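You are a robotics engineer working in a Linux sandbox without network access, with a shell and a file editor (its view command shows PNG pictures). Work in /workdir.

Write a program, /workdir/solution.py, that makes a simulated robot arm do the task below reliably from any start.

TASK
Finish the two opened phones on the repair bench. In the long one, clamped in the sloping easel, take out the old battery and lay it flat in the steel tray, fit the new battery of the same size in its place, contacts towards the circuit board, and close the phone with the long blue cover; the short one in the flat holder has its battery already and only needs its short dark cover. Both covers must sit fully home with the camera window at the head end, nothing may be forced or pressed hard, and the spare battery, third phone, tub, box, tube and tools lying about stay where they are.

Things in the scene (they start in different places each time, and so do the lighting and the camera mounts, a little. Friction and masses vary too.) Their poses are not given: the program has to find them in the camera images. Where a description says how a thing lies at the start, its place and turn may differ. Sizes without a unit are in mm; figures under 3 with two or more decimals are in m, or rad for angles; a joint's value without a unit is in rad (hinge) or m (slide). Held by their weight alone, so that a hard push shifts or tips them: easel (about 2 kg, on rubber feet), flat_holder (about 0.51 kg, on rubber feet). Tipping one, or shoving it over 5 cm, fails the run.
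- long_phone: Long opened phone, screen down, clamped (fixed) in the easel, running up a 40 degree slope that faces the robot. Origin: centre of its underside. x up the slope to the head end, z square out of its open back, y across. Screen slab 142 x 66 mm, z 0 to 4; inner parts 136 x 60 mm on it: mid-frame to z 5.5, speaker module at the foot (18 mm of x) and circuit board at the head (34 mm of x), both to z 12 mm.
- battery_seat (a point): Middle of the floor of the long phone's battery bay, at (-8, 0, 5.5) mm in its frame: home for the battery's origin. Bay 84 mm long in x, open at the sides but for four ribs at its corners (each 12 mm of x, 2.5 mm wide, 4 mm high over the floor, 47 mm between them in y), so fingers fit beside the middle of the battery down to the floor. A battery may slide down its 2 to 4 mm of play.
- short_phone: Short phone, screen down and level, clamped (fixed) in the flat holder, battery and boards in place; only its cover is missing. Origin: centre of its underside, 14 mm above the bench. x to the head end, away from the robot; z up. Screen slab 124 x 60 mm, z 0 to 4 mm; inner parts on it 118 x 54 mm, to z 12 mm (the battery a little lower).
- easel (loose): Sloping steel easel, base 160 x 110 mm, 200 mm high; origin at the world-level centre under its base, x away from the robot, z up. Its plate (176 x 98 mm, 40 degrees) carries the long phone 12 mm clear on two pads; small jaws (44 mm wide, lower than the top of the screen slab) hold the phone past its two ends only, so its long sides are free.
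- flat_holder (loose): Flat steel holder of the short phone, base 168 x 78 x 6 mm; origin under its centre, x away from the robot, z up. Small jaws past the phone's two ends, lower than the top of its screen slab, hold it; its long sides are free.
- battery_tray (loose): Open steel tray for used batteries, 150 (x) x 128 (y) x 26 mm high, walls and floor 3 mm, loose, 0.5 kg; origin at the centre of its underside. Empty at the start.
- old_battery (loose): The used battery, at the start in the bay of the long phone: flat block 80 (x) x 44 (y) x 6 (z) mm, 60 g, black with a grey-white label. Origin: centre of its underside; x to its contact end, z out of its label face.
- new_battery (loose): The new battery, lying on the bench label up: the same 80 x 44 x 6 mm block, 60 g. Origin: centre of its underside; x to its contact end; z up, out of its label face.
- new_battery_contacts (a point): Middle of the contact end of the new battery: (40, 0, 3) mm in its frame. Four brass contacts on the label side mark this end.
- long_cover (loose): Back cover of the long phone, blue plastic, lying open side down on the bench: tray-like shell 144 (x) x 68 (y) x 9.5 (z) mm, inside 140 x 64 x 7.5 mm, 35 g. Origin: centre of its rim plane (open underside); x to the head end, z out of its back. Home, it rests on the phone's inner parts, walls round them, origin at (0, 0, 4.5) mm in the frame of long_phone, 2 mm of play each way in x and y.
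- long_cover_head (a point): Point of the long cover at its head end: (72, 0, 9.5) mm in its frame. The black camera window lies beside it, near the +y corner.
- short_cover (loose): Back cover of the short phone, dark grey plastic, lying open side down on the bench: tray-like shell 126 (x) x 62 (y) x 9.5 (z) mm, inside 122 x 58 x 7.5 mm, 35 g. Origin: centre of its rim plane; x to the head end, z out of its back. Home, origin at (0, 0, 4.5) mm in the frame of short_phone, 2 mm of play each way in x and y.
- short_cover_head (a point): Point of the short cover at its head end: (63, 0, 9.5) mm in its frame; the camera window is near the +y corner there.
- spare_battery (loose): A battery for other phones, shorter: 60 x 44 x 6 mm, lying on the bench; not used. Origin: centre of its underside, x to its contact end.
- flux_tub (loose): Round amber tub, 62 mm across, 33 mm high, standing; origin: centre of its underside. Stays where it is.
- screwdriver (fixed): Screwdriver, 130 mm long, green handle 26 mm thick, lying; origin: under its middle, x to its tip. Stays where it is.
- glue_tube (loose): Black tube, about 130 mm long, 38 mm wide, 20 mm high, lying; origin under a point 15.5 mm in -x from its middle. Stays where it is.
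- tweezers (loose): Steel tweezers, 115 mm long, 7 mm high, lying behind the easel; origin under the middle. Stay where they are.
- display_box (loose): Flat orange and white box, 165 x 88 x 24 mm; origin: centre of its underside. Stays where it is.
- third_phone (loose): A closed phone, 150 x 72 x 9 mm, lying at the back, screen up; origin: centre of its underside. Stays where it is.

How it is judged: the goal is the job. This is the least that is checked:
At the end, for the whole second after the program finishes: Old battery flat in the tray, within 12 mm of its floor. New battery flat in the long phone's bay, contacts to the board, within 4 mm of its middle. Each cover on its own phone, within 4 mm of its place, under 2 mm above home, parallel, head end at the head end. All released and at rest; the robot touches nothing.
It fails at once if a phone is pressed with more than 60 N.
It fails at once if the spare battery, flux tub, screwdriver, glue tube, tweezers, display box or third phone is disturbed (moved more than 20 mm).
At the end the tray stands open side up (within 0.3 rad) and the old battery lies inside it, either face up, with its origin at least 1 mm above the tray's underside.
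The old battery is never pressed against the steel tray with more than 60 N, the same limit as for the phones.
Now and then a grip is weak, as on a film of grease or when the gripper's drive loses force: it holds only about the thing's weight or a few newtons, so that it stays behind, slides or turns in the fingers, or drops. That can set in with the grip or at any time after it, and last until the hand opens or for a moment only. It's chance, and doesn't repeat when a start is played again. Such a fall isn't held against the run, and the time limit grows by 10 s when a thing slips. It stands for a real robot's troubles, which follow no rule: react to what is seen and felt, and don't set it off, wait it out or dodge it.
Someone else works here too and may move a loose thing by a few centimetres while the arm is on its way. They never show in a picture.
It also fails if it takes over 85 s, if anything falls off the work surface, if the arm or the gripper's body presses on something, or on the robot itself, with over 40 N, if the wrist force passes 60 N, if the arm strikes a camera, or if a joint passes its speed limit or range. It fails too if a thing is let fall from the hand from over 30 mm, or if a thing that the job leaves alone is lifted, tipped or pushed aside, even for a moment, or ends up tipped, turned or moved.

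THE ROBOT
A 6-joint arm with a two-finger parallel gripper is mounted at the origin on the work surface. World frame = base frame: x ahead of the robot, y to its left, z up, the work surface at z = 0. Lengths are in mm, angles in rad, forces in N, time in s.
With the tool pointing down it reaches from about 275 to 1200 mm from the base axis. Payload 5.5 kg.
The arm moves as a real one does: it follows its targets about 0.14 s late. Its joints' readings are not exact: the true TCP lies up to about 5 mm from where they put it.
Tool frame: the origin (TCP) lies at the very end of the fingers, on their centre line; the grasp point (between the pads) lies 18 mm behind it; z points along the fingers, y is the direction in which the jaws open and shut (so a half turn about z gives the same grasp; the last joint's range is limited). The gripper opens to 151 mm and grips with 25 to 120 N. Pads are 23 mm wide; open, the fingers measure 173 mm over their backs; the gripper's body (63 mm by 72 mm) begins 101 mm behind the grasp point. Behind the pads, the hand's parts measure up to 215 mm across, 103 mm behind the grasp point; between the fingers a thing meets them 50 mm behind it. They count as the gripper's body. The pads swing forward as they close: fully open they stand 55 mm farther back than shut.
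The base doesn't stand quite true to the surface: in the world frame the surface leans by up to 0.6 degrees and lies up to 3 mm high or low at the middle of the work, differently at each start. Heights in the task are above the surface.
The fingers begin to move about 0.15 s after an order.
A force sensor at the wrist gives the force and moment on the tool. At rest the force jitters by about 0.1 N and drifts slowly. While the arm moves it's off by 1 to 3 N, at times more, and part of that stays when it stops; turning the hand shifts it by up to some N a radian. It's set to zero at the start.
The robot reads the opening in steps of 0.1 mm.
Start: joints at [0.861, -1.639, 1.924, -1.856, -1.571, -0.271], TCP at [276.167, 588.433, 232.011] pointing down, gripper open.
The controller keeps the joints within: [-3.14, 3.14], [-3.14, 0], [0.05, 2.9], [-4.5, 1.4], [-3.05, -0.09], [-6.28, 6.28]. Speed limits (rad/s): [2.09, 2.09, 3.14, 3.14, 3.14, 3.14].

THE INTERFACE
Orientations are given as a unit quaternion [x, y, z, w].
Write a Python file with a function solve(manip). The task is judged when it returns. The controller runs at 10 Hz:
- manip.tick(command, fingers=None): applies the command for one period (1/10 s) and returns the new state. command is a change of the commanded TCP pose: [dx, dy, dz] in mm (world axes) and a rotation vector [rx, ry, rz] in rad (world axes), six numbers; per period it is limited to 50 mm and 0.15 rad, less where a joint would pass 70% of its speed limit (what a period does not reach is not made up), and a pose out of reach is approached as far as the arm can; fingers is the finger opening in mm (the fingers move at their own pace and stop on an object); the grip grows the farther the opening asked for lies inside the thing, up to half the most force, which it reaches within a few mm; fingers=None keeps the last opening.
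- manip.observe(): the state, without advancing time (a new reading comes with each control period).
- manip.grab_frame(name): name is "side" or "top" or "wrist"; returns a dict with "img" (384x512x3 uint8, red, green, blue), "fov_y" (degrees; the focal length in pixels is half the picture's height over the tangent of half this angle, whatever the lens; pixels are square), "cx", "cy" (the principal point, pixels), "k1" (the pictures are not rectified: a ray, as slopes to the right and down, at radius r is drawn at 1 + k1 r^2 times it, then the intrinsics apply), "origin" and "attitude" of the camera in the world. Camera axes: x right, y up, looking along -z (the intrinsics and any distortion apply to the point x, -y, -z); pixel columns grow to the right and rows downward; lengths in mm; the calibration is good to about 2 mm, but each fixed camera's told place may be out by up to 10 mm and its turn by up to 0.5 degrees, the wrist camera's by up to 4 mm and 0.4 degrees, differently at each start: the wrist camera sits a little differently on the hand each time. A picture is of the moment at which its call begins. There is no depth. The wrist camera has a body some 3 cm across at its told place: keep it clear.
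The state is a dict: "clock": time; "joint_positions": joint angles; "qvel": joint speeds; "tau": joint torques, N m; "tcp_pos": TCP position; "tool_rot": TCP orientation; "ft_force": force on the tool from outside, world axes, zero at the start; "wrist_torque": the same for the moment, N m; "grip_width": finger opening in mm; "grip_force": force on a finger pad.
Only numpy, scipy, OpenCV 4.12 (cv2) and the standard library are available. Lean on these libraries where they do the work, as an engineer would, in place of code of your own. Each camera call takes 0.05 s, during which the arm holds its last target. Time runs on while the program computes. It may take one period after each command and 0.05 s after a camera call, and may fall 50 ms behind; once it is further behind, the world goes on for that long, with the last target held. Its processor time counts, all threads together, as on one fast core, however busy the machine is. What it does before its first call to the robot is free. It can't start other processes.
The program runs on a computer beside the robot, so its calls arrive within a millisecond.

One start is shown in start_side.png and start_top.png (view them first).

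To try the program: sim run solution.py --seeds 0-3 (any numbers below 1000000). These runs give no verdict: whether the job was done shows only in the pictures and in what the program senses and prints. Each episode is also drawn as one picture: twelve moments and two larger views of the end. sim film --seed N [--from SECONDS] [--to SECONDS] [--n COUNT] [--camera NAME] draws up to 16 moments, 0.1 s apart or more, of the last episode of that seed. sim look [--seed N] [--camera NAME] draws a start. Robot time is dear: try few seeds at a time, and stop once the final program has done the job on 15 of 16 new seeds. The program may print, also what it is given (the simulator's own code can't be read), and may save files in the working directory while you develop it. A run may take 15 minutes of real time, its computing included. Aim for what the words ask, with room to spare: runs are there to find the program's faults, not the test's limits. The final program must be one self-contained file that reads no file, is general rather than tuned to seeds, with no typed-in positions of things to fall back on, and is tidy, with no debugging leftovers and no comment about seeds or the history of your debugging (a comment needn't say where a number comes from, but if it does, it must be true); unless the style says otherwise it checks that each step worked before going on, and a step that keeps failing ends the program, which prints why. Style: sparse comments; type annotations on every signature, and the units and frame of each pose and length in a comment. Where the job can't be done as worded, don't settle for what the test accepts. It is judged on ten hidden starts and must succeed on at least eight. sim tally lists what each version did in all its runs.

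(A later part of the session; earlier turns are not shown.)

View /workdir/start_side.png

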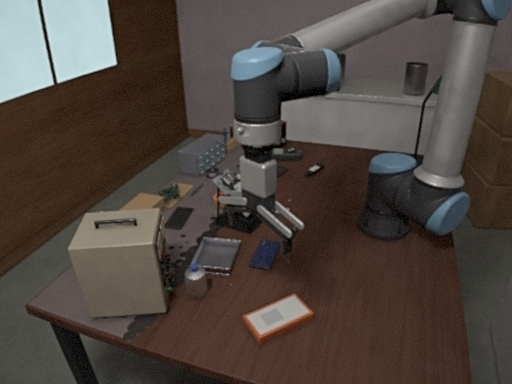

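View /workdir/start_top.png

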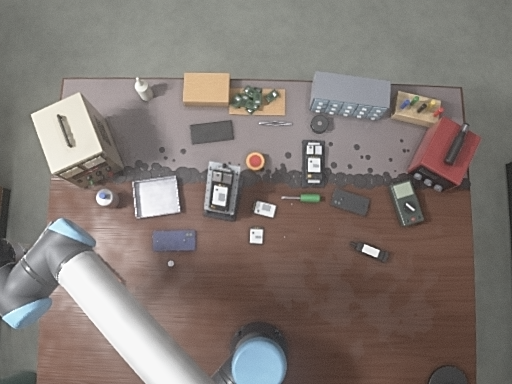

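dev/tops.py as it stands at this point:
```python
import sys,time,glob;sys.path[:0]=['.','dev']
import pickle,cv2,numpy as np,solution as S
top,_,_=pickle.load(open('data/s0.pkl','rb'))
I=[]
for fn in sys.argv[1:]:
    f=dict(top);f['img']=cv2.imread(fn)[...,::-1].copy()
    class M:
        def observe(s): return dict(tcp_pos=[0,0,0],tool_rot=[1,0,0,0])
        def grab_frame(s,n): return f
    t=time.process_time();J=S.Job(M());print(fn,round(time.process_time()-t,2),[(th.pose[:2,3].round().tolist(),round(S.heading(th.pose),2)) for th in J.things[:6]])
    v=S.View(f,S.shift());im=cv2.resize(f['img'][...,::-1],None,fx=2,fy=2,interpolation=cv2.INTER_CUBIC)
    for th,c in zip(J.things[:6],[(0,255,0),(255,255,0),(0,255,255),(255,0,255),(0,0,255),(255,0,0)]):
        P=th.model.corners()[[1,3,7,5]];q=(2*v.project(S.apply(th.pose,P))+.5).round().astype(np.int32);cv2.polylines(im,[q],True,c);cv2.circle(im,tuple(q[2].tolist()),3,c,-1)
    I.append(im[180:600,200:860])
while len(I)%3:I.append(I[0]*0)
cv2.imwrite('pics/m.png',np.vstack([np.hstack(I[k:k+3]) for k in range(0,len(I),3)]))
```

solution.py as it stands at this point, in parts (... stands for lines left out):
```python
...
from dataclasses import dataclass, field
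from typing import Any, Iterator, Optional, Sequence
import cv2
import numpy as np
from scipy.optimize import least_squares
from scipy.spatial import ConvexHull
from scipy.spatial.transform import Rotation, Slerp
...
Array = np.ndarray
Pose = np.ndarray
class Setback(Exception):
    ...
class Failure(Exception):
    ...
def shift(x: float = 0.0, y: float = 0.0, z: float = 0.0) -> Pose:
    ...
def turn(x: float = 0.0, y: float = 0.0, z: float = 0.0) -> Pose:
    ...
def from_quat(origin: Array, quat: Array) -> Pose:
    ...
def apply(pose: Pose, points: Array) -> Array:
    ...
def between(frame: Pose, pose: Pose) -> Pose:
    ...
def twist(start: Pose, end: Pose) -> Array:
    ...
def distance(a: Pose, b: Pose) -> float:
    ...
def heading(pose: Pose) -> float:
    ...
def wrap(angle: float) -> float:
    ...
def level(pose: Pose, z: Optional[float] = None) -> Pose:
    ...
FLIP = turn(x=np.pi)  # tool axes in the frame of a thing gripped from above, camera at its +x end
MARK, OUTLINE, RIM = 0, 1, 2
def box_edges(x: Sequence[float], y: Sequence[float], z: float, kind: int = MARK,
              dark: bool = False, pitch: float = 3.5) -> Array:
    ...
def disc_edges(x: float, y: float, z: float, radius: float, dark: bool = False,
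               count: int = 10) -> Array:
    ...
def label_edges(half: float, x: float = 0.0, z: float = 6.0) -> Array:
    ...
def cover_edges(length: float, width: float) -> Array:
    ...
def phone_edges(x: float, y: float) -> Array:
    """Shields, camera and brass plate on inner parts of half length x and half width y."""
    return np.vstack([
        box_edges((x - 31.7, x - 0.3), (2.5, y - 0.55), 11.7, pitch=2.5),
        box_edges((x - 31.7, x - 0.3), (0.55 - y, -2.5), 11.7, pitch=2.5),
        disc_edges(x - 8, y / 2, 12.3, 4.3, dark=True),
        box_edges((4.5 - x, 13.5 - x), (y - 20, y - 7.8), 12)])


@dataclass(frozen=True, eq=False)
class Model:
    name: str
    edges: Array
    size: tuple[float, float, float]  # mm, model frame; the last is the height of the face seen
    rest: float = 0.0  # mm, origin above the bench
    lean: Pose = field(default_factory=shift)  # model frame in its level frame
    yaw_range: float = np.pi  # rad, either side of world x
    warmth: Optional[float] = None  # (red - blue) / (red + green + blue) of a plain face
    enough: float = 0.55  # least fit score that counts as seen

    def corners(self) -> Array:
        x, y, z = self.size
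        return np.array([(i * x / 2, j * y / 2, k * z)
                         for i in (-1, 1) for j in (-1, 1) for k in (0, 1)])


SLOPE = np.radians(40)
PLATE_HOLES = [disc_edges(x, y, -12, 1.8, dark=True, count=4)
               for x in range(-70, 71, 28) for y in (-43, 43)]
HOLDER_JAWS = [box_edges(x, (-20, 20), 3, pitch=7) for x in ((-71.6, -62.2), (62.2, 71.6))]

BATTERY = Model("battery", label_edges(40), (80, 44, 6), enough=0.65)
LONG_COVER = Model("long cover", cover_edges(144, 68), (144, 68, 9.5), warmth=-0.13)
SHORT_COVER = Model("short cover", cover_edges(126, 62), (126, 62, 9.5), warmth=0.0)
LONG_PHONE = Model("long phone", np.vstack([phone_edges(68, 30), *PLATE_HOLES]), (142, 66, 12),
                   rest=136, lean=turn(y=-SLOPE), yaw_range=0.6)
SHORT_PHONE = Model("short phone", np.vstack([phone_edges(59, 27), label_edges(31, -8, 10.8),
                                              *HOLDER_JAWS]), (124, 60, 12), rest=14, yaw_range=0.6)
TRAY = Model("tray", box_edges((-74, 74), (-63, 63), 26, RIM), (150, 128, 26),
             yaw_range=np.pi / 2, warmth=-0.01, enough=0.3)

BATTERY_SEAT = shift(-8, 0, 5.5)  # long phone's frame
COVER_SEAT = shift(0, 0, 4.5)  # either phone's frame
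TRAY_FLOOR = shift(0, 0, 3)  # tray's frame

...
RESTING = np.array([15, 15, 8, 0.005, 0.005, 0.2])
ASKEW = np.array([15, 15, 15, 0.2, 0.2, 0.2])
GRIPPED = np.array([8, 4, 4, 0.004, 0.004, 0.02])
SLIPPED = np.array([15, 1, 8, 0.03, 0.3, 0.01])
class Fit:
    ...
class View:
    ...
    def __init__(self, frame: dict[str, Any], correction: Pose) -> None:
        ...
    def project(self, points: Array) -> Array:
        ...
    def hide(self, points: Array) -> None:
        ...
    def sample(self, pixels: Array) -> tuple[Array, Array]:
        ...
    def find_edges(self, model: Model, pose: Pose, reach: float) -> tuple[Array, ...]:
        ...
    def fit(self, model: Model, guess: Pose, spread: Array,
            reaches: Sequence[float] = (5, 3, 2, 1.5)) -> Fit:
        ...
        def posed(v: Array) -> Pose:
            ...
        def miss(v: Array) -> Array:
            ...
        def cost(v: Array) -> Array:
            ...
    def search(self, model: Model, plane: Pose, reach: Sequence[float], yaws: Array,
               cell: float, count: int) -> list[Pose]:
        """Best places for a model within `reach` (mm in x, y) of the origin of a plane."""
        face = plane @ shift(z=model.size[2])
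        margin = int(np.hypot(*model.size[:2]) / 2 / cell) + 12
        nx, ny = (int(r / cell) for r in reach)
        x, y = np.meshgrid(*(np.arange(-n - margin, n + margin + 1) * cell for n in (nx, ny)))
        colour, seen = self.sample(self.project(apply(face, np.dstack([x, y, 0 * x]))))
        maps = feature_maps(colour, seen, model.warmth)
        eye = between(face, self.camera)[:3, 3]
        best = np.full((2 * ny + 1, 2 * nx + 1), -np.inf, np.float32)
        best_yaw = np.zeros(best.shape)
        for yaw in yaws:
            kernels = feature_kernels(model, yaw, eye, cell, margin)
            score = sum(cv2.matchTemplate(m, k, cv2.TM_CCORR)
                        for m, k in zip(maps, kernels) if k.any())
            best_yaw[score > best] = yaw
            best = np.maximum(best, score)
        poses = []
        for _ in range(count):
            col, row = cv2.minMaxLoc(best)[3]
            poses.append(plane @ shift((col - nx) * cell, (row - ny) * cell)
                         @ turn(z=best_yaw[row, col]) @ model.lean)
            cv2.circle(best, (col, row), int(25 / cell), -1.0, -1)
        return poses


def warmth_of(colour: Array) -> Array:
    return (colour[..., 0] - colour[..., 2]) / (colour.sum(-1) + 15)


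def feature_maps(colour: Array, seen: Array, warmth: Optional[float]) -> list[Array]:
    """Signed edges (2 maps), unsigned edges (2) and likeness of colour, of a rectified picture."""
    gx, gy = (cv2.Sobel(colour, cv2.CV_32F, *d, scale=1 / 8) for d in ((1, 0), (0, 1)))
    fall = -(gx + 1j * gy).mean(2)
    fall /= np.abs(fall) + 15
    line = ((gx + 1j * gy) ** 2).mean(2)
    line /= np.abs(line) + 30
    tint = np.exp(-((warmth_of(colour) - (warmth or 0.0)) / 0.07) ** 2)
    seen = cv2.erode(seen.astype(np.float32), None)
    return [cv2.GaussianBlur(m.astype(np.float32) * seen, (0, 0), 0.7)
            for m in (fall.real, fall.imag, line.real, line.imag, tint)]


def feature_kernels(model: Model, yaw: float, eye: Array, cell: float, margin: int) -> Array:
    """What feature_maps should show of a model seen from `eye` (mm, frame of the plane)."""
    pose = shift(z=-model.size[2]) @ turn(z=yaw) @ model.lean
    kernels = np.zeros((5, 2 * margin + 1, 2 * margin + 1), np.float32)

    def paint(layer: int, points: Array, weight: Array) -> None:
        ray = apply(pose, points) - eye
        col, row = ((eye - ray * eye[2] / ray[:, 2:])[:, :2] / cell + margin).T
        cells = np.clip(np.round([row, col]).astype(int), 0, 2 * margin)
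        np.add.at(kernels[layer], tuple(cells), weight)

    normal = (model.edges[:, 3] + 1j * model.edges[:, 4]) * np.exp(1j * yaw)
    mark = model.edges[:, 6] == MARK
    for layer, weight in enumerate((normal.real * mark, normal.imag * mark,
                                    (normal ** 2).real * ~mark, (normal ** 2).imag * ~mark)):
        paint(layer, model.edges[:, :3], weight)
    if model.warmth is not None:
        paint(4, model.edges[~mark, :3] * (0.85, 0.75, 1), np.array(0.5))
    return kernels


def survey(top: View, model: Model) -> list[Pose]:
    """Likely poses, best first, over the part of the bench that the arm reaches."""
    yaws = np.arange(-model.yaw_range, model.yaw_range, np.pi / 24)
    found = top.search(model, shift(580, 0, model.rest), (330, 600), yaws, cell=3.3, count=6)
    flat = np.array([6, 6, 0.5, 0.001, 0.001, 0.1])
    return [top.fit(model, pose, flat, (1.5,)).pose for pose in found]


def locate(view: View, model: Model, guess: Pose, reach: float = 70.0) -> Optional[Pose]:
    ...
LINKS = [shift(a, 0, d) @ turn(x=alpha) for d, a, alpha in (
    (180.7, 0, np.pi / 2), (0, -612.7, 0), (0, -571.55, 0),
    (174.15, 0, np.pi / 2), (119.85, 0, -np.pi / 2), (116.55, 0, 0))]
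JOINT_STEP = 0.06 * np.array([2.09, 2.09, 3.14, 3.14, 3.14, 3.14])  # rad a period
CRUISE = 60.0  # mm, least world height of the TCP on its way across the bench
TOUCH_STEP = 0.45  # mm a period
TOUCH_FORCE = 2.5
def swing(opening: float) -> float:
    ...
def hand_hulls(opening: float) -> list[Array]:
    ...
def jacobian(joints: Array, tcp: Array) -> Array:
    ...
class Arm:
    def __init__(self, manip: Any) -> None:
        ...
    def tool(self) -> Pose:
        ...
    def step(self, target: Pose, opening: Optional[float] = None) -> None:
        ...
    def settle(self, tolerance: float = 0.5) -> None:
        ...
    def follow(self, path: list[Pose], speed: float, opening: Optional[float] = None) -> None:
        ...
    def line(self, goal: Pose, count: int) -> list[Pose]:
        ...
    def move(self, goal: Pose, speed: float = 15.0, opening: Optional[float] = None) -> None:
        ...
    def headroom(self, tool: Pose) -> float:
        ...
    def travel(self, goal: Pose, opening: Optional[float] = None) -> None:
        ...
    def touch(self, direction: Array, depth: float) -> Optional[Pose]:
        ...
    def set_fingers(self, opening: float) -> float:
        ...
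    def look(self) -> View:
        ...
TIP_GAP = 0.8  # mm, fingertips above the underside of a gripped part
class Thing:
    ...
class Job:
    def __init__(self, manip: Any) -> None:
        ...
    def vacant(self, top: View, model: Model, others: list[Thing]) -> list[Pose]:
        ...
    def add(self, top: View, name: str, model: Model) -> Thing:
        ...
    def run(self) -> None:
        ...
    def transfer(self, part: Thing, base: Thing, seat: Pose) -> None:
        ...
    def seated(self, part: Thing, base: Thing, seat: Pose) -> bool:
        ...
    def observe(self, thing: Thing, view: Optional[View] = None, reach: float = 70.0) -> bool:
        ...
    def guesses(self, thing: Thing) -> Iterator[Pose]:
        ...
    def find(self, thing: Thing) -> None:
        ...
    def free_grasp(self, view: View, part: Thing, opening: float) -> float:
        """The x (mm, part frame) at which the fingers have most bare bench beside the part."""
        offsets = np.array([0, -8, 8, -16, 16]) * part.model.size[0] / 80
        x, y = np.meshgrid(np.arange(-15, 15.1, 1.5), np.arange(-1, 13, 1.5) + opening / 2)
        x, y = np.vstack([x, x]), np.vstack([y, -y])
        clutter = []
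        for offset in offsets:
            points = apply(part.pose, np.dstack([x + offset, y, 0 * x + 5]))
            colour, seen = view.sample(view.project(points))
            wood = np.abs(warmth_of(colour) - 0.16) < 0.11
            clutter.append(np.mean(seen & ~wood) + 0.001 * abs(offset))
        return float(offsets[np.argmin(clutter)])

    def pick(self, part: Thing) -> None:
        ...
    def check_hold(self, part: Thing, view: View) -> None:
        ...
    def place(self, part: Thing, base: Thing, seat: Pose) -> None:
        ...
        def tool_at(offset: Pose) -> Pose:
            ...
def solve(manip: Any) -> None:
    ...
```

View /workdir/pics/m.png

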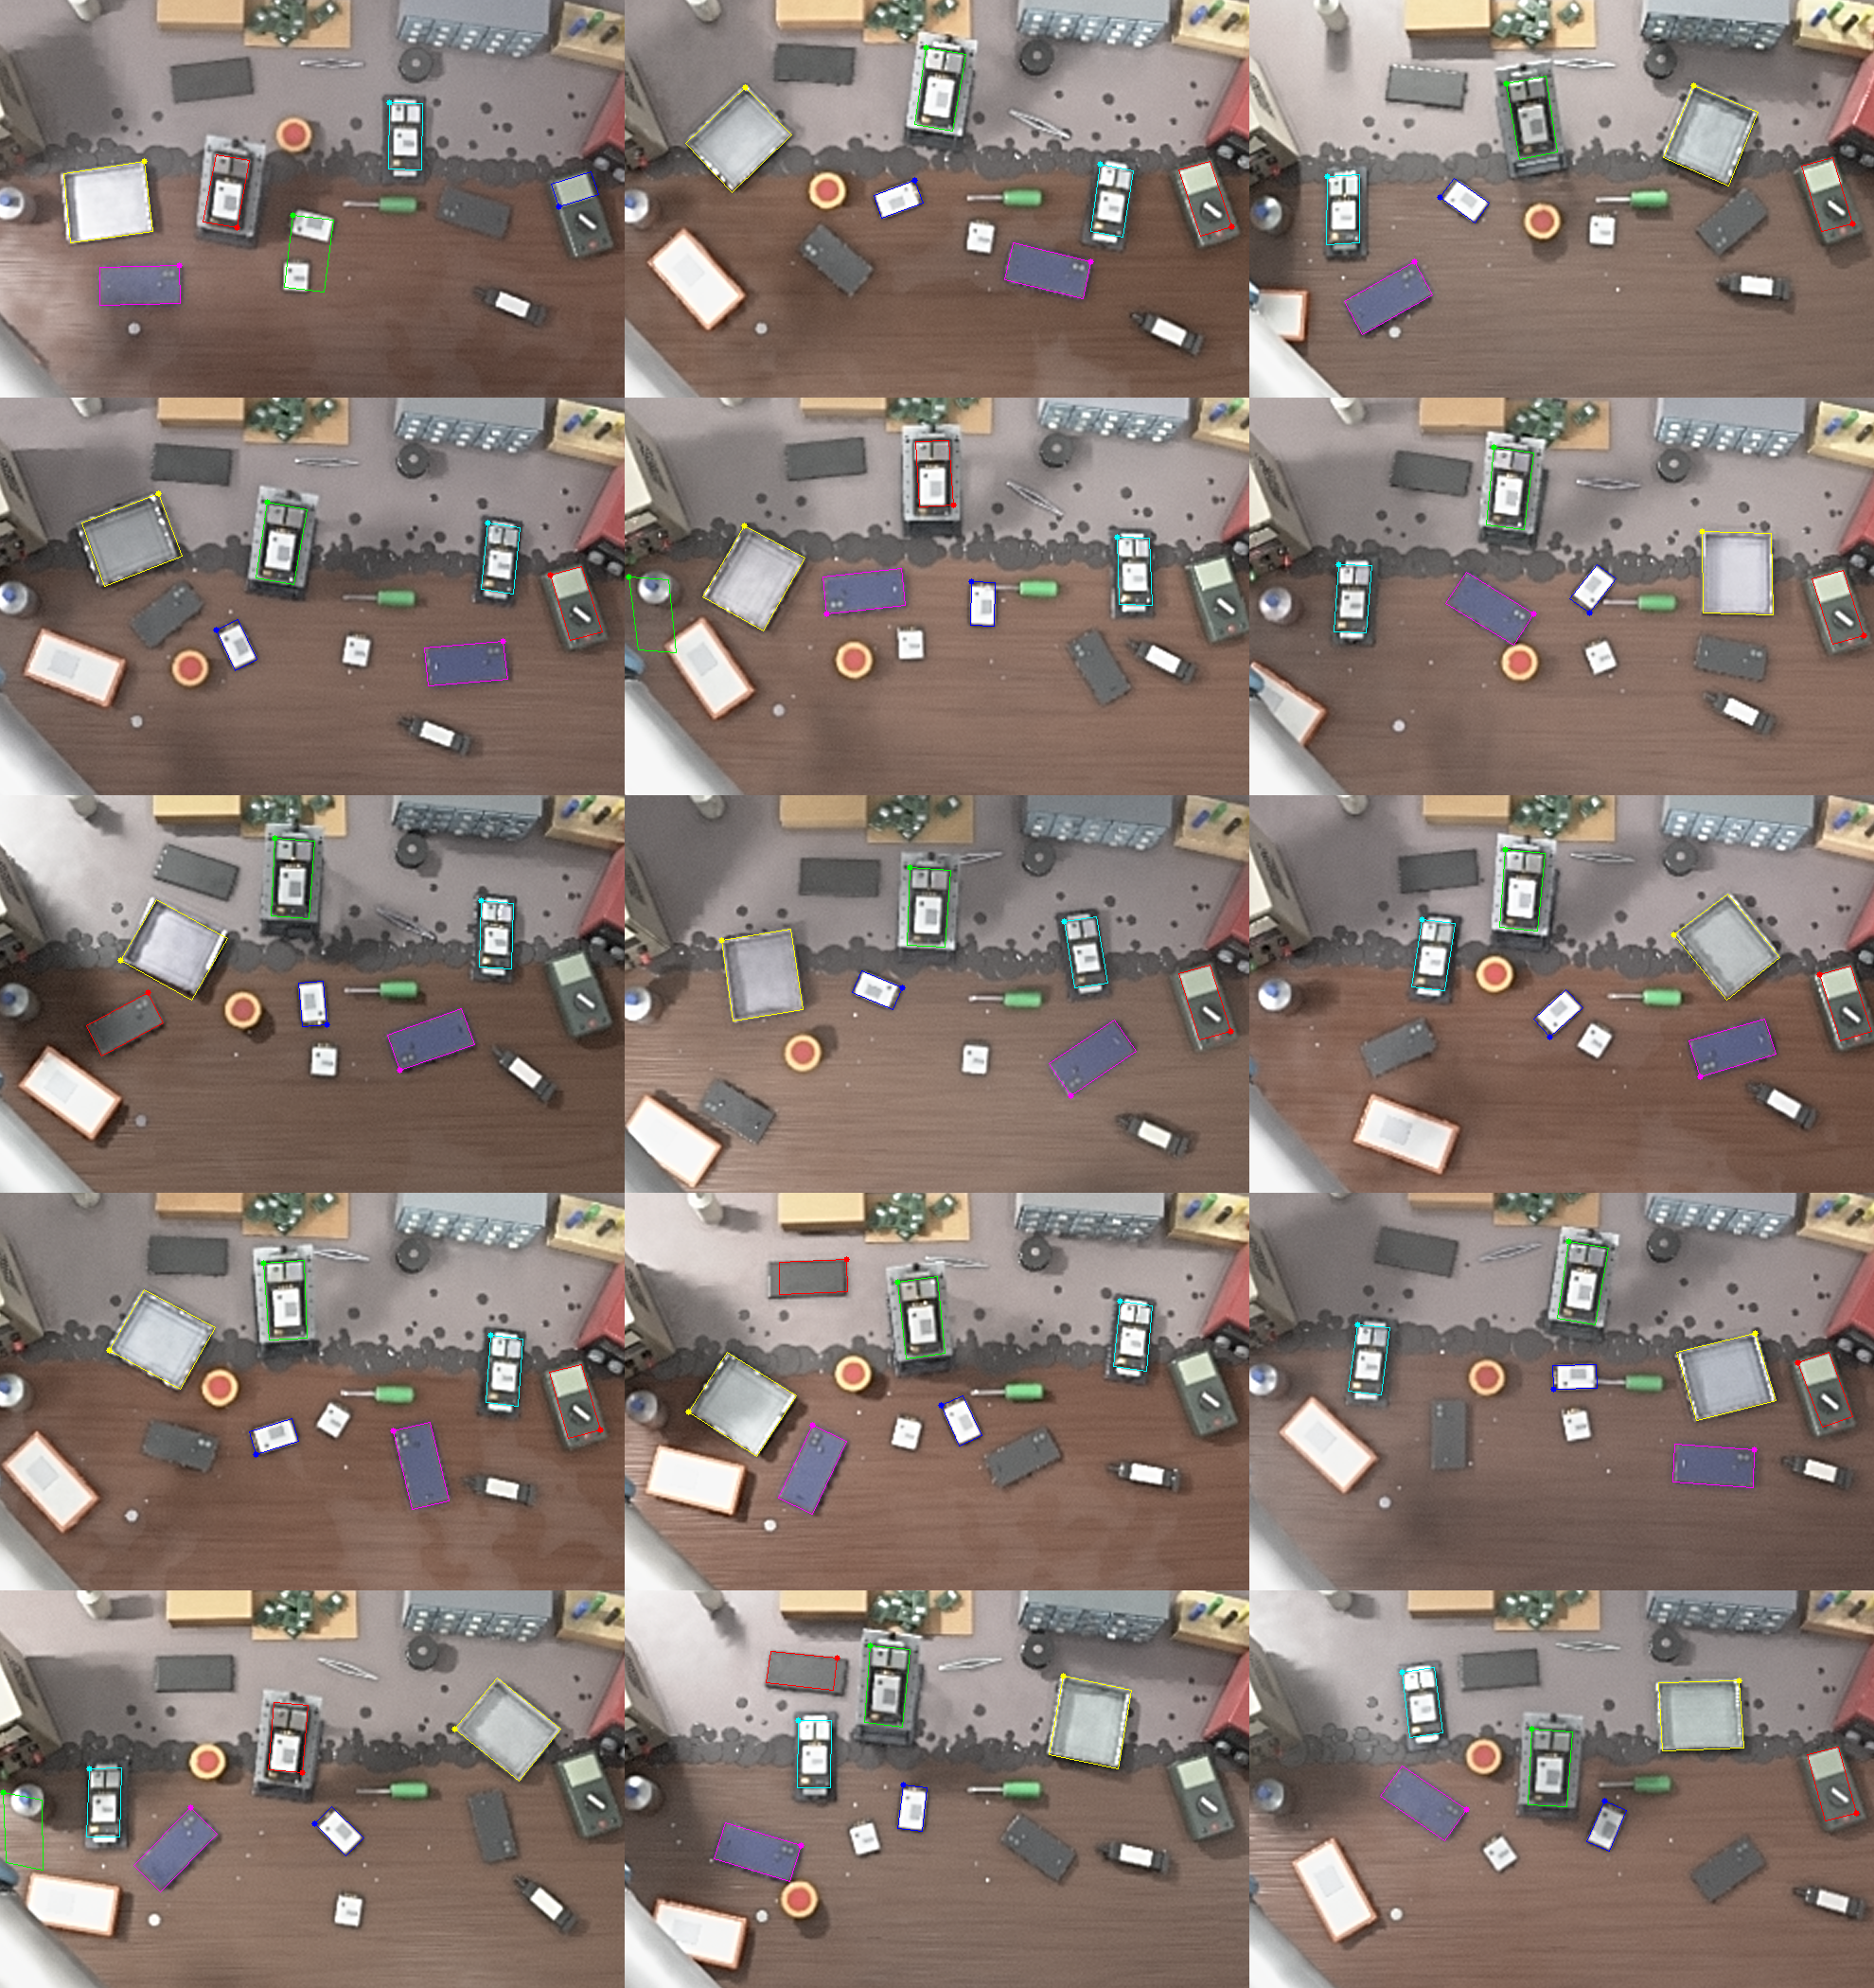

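```bash
cd /workdir; python3 - <<'E'
s=open('solution.py').read()
def rep(a,b):
    global s
    assert s.count(a)==1,(a,s.count(a)); s=s.replace(a,b)
rep('''    enough: float = 0.55  # least fit score that counts as seen
''','''    enough: float = 0.55  # least fit score that counts as seen
    hints: Array = field(default_factory=lambda: np.empty((0, 7)))  # edges for searching only
''')
rep('''                   rest=136, lean=turn(y=-SLOPE), yaw_range=0.6)''','''                   rest=136, lean=turn(y=-SLOPE), yaw_range=0.6,
                   hints=np.vstack([label_edges(40, -10, 11.5), box_edges((-88, 88), (-49, 49), -12),
                                    box_edges((-71, 71), (-33, 33), 4, dark=True)]))''')
rep("warmth=-0.01, enough=0.3)","enough=0.3)")
rep('''    tint = np.exp(-((warmth_of(colour) - (warmth or 0.0)) / 0.07) ** 2)
''','''    tint = np.exp(-((warmth_of(colour) - (warmth or 0.0)) / 0.07) ** 2)
    tint /= 1 + (gx * gx + gy * gy).mean(2) / 60
''')
rep("and likeness of colour, of a rectified picture","and plain colour, of a rectified picture")
i=s.index("    normal = (model.edges[:, 3]");j=s.index("    return kernels")
s=s[:i]+'''    edges = np.vstack([model.edges, model.hints])
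    normal = (edges[:, 3] + 1j * edges[:, 4]) * np.exp(1j * yaw)
    mark = edges[:, 6] == MARK
    for layer, weight in enumerate((normal.real * mark, normal.imag * mark,
                                    (normal ** 2).real * ~mark, (normal ** 2).imag * ~mark)):
        paint(layer, edges[:, :3], weight)
    if model.warmth is not None:
        outline = edges[~mark]
        for outward, weight in ((-22, 0.4), (-7, 0.6), (8, -0.7)):  # mm
            paint(4, outline[:, :3] + outward * outline[:, 3:6], np.array(weight))
'''+s[j:]
open('solution.py','w').write(s)
E
for s in 14 15 16 17 18 19; do sim look --seed $s --camera top; done >/dev/null
python3 dev/tops.py start_top.png pics/look_{1,2,3,4,5,6,9,10,11,12,13,14,15,16,17,18,19,20,21,22}.png | cut -c1-30
```

View /workdir/pics/m.png

```text
start_top.png 1.23 [([512.0, 1
pics/look_1.png 1.2 [([688.0, 
pics/look_2.png 1.18 [([640.0,
pics/look_3.png 1.16 [([590.0,
pics/look_4.png 1.18 [([701.0,
pics/look_5.png 1.19 [([687.0,
pics/look_6.png 1.18 [([699.0,
pics/look_9.png 1.18 [([648.0,
pics/look_10.png 1.19 [([678.0
pics/look_11.png 1.17 [([657.0
pics/look_12.png 1.18 [([626.0
pics/look_13.png 1.23 [([686.0
pics/look_14.png 1.21 [([574.0
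pics/look_15.png 1.18 [([678.0
pics/look_16.png 1.16 [([536.0
pics/look_17.png 1.17 [([704.0
pics/look_18.png 1.2 [([556.0,
pics/look_19.png 1.19 [([599.0
pics/look_20.png 1.17 [([656.0
pics/look_21.png 1.13 [([672.0
pics/look_22.png 1.15 [([654.0
```

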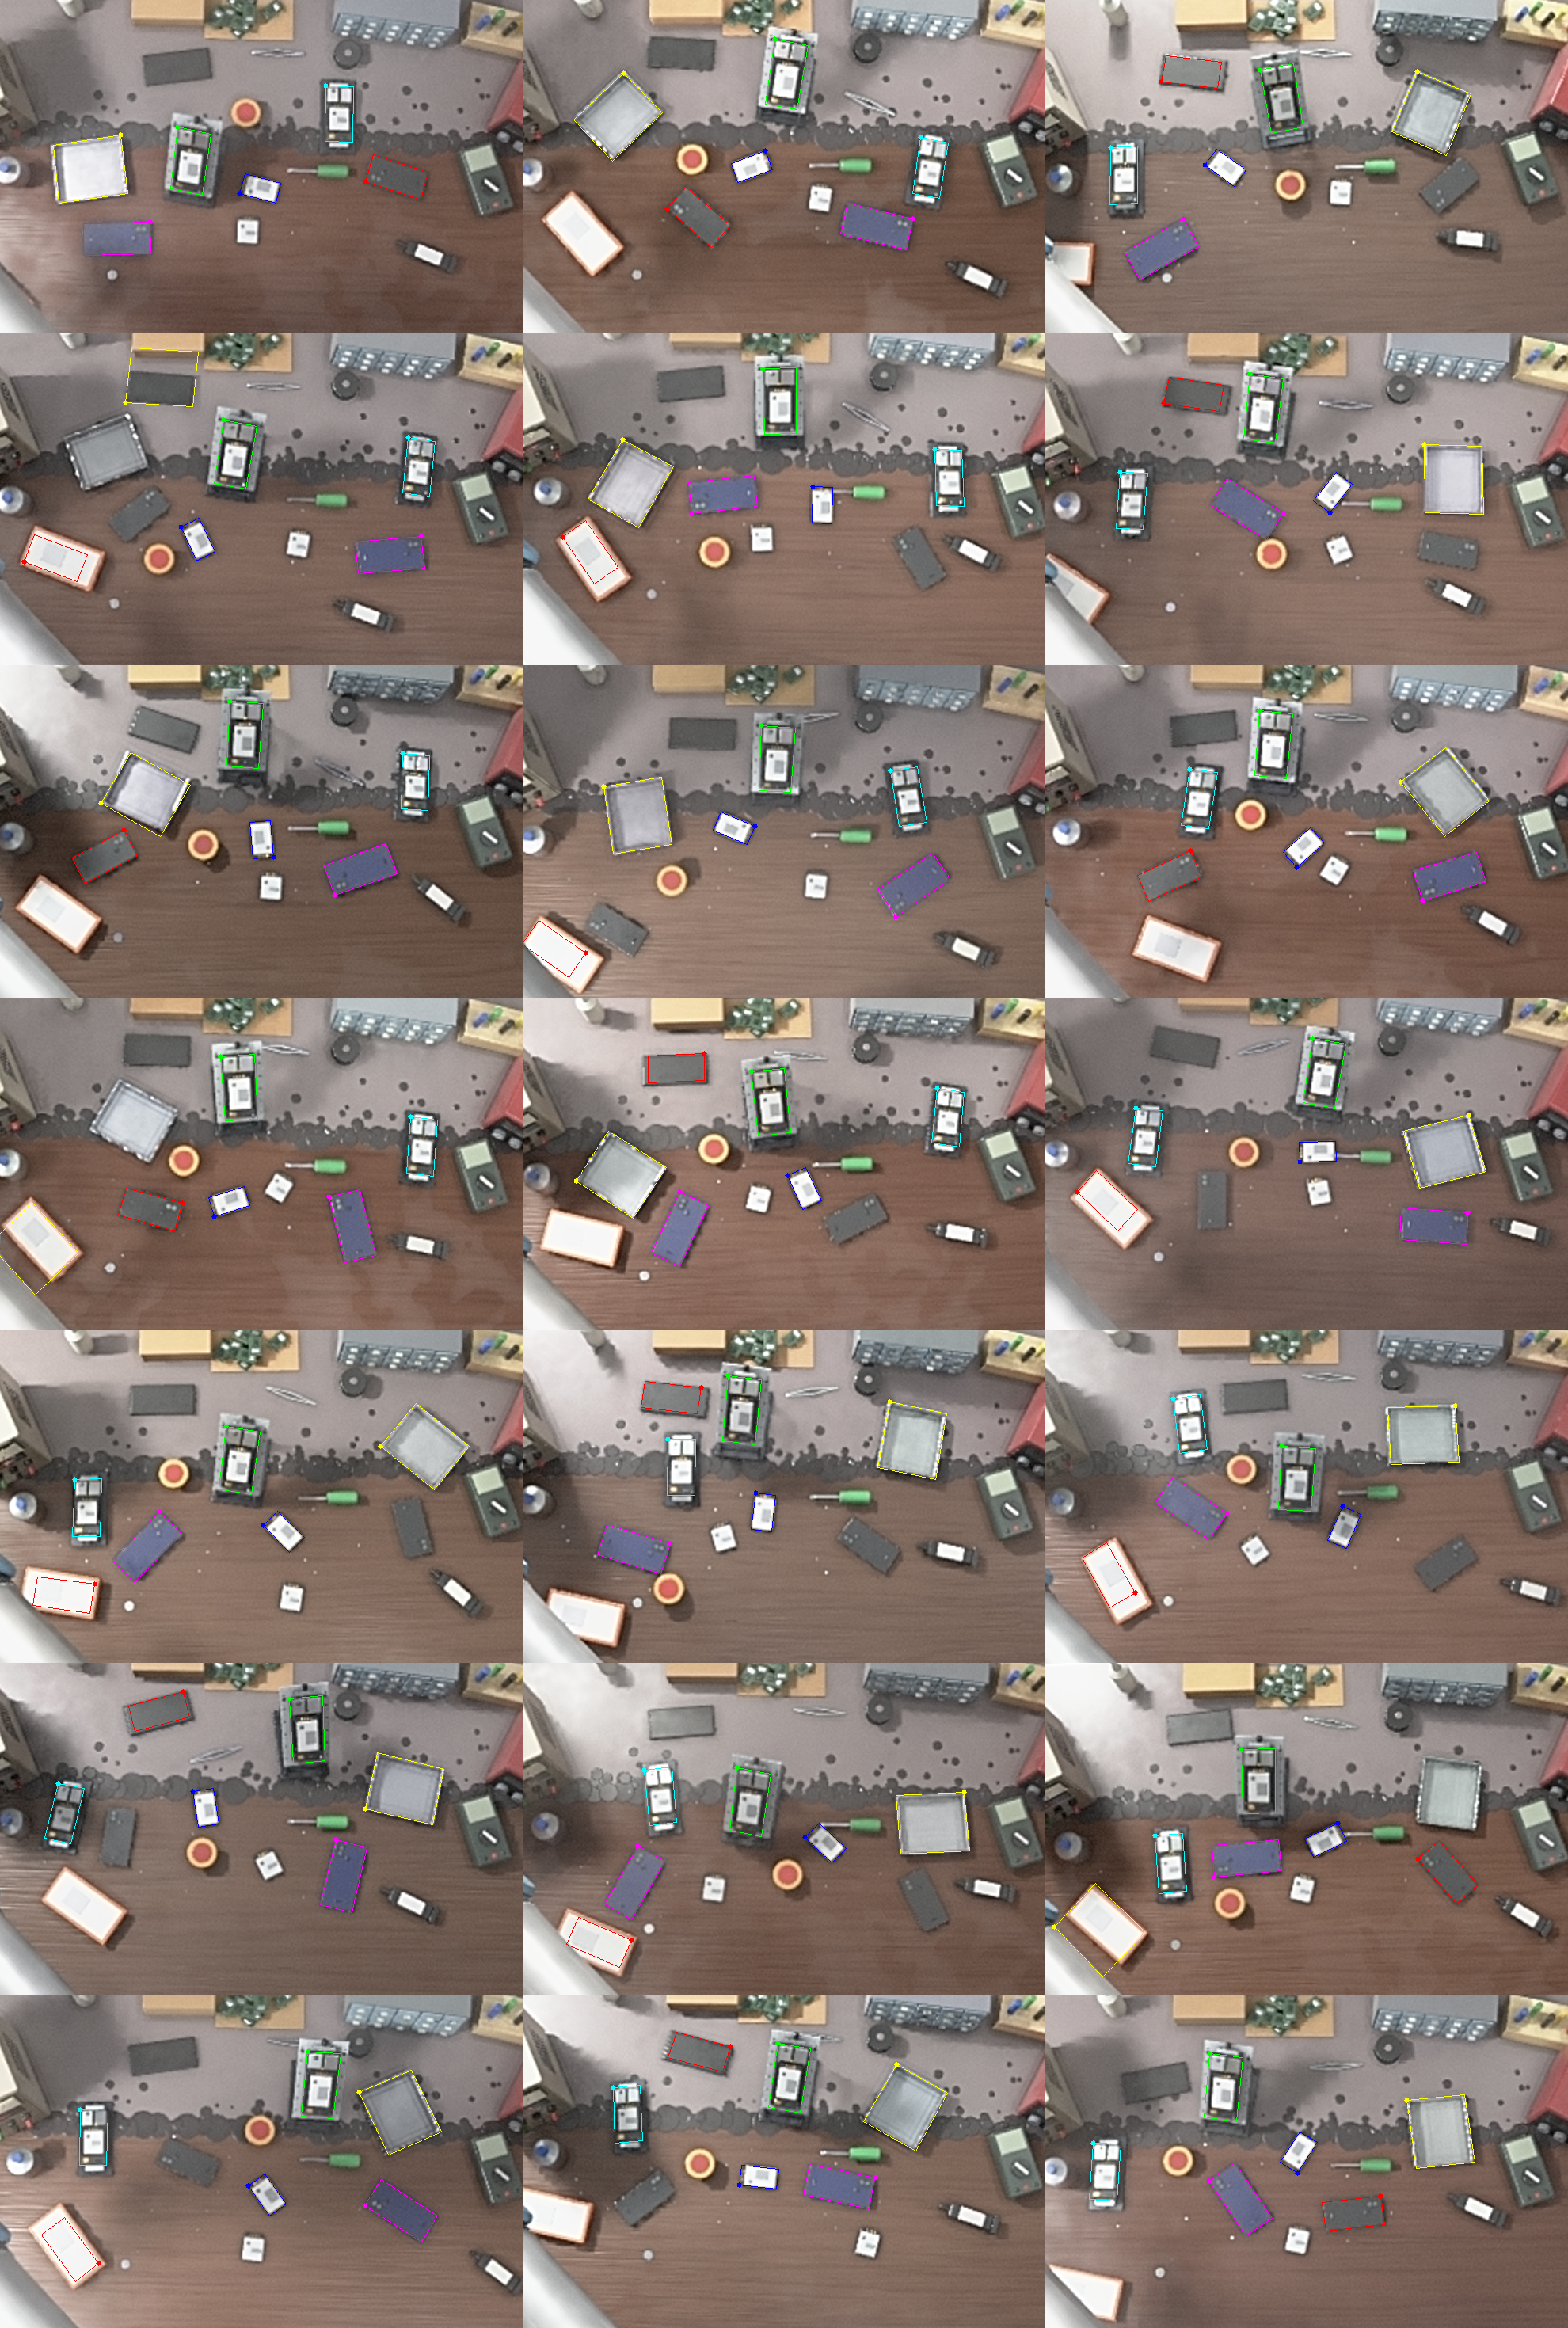

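```bash
cd /workdir; python3 - <<'E'
s=open('solution.py').read()
def rep(a,b):
    global s
    assert s.count(a)==1,(a,s.count(a)); s=s.replace(a,b)
rep("    warmth: Optional[float] = None  # (red - blue) / (red + green + blue) of a plain face\n",
"    tint: Optional[tuple[float, float]] = None  # chroma of a plain face\n    brightest: float = 255.0  # grey level that the plain face seldom passes\n")
rep("warmth=-0.13)","tint=(0.0, 0.13))")
rep("(126, 62, 9.5), warmth=0.0)","(126, 62, 9.5), tint=(0.0, 0.0),\n                    brightest=120)")
rep("enough=0.3)","tint=(0.0, 0.01), enough=0.3)")
rep("feature_maps(colour, seen, model.warmth)","feature_maps(colour, seen, model)")
rep('''def warmth_of(colour: Array) -> Array:
    return (colour[..., 0] - colour[..., 2]) / (colour.sum(-1) + 15)
''','''def chroma(colour: Array) -> Array:
    """Red and blue less green, as shares of the brightness."""
    return (colour[..., ::2] - colour[..., 1:2]) / (colour.sum(-1, keepdims=True) + 15)
''')
rep("warmth: Optional[float]) -> list","model: Model) -> list")
rep('''    tint = np.exp(-((warmth_of(colour) - (warmth or 0.0)) / 0.07) ** 2)
    tint /= 1 + (gx * gx + gy * gy).mean(2) / 60
''','''    target = np.array(model.tint or (0, 0), np.float32)
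    tint = np.exp(-(((chroma(colour) - target) / (0.045 + 0.3 * target)) ** 2).sum(2))
    tint /= 1 + (gx * gx + gy * gy).mean(2) / 100 + (colour.mean(2) / model.brightest) ** 6
''')
rep('''    if model.warmth is not None:
        outline = edges[~mark]
        for outward, weight in ((-22, 0.4), (-7, 0.6), (8, -0.7)):  # mm
            paint(4, outline[:, :3] + outward * outline[:, 3:6], np.array(weight))
''','''    if model.tint is not None:
        for outward, border, weight in ((-22, ~mark, 0.4), (-7, ~mark, 0.6),
                                        (7, edges[:, 6] == OUTLINE, -1.0)):  # mm, edges, weight
            paint(4, edges[:, :3] + outward * edges[:, 3:6], weight * border)
''')
rep("wood = np.abs(warmth_of(colour) - 0.16) < 0.11","wood = (np.abs(chroma(colour) - (0.11, -0.035)) < (0.08, 0.06)).all(2)")
open('solution.py','w').write(s)
E
cat > dev/marg.py <<'E'
import sys;sys.path[:0]=['.','dev']
import pickle,cv2,numpy as np,solution as S
top,_,_=pickle.load(open('data/s0.pkl','rb'))
mm=cv2.minMaxLoc;sc=[]
def spy(b): r=mm(b);sc.append(round(r[1]));return r
cv2.minMaxLoc=spy
for fn in sys.argv[1:]:
    f=dict(top);f['img']=cv2.imread(fn)[...,::-1].copy();v=S.View(f,S.shift());out=[]
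    for m in (S.LONG_PHONE,S.SHORT_PHONE,S.TRAY,S.LONG_COVER,S.SHORT_COVER,S.BATTERY):
        sc.clear();P=S.survey(v,m);out.append(sc[:3 if m is S.BATTERY else 2])
    print(fn,out)
E
L="start_top.png $(echo pics/look_{1,2,3,4,5,6,9,10,11,12,13,14,15,16,17,18,19,20,21,22}.png)"; python3 dev/tops.py $L >/dev/null;python3 dev/marg.py $L
```

View /workdir/pics/m.png

```text
start_top.png [[163, 80], [97, 48], [187, 176], [112, 85], [103, 88], [51, 47, 31]]
pics/look_1.png [[152, 86], [100, 46], [167, 163], [141, 91], [112, 89], [46, 45, 34]]
pics/look_2.png [[82, 63], [90, 47], [154, 151], [127, 79], [94, 85], [47, 45, 34]]
pics/look_3.png [[198, 85], [91, 56], [168, 161], [121, 90], [99, 98], [51, 49, 32]]
pics/look_4.png [[152, 74], [94, 48], [175, 159], [120, 93], [93, 92], [47, 46, 35]]
pics/look_5.png [[168, 86], [89, 52], [177, 164], [114, 79], [90, 86], [49, 46, 34]]
pics/look_6.png [[128, 64], [94, 54], [156, 151], [134, 83], [130, 90], [51, 50, 32]]
pics/look_9.png [[185, 80], [92, 53], [186, 167], [110, 80], [89, 86], [51, 50, 32]]
pics/look_10.png [[176, 82], [87, 48], [167, 160], [148, 87], [103, 90], [49, 48, 32]]
pics/look_11.png [[190, 80], [88, 53], [166, 160], [121, 84], [113, 81], [49, 47, 32]]
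pics/look_12.png [[156, 74], [94, 56], [160, 158], [130, 92], [100, 93], [49, 47, 34]]
pics/look_13.png [[166, 83], [92, 49], [173, 163], [117, 86], [102, 81], [50, 50, 32]]
pics/look_14.png [[168, 70], [86, 51], [177, 167], [125, 89], [104, 101], [51, 50, 34]]
pics/look_15.png [[128, 77], [85, 55], [156, 153], [125, 91], [92, 84], [50, 49, 32]]
pics/look_16.png [[181, 74], [86, 54], [168, 162], [105, 87], [105, 88], [50, 46, 31]]
pics/look_17.png [[115, 63], [87, 46], [173, 160], [134, 87], [93, 89], [50, 44, 32]]
pics/look_18.png [[160, 70], [88, 46], [194, 157], [116, 87], [100, 67], [49, 47, 32]]
pics/look_19.png [[150, 77], [95, 48], [160, 151], [126, 90], [110, 74], [49, 44, 32]]
pics/look_20.png [[156, 77], [85, 49], [169, 166], [110, 84], [94, 89], [49, 47, 31]]
pics/look_21.png [[169, 74], [95, 52], [168, 159], [125, 91], [96, 94], [51, 47, 33]]
pics/look_22.png [[170, 82], [95, 50], [168, 161], [123, 82], [97, 79], [49, 49, 33]]
```

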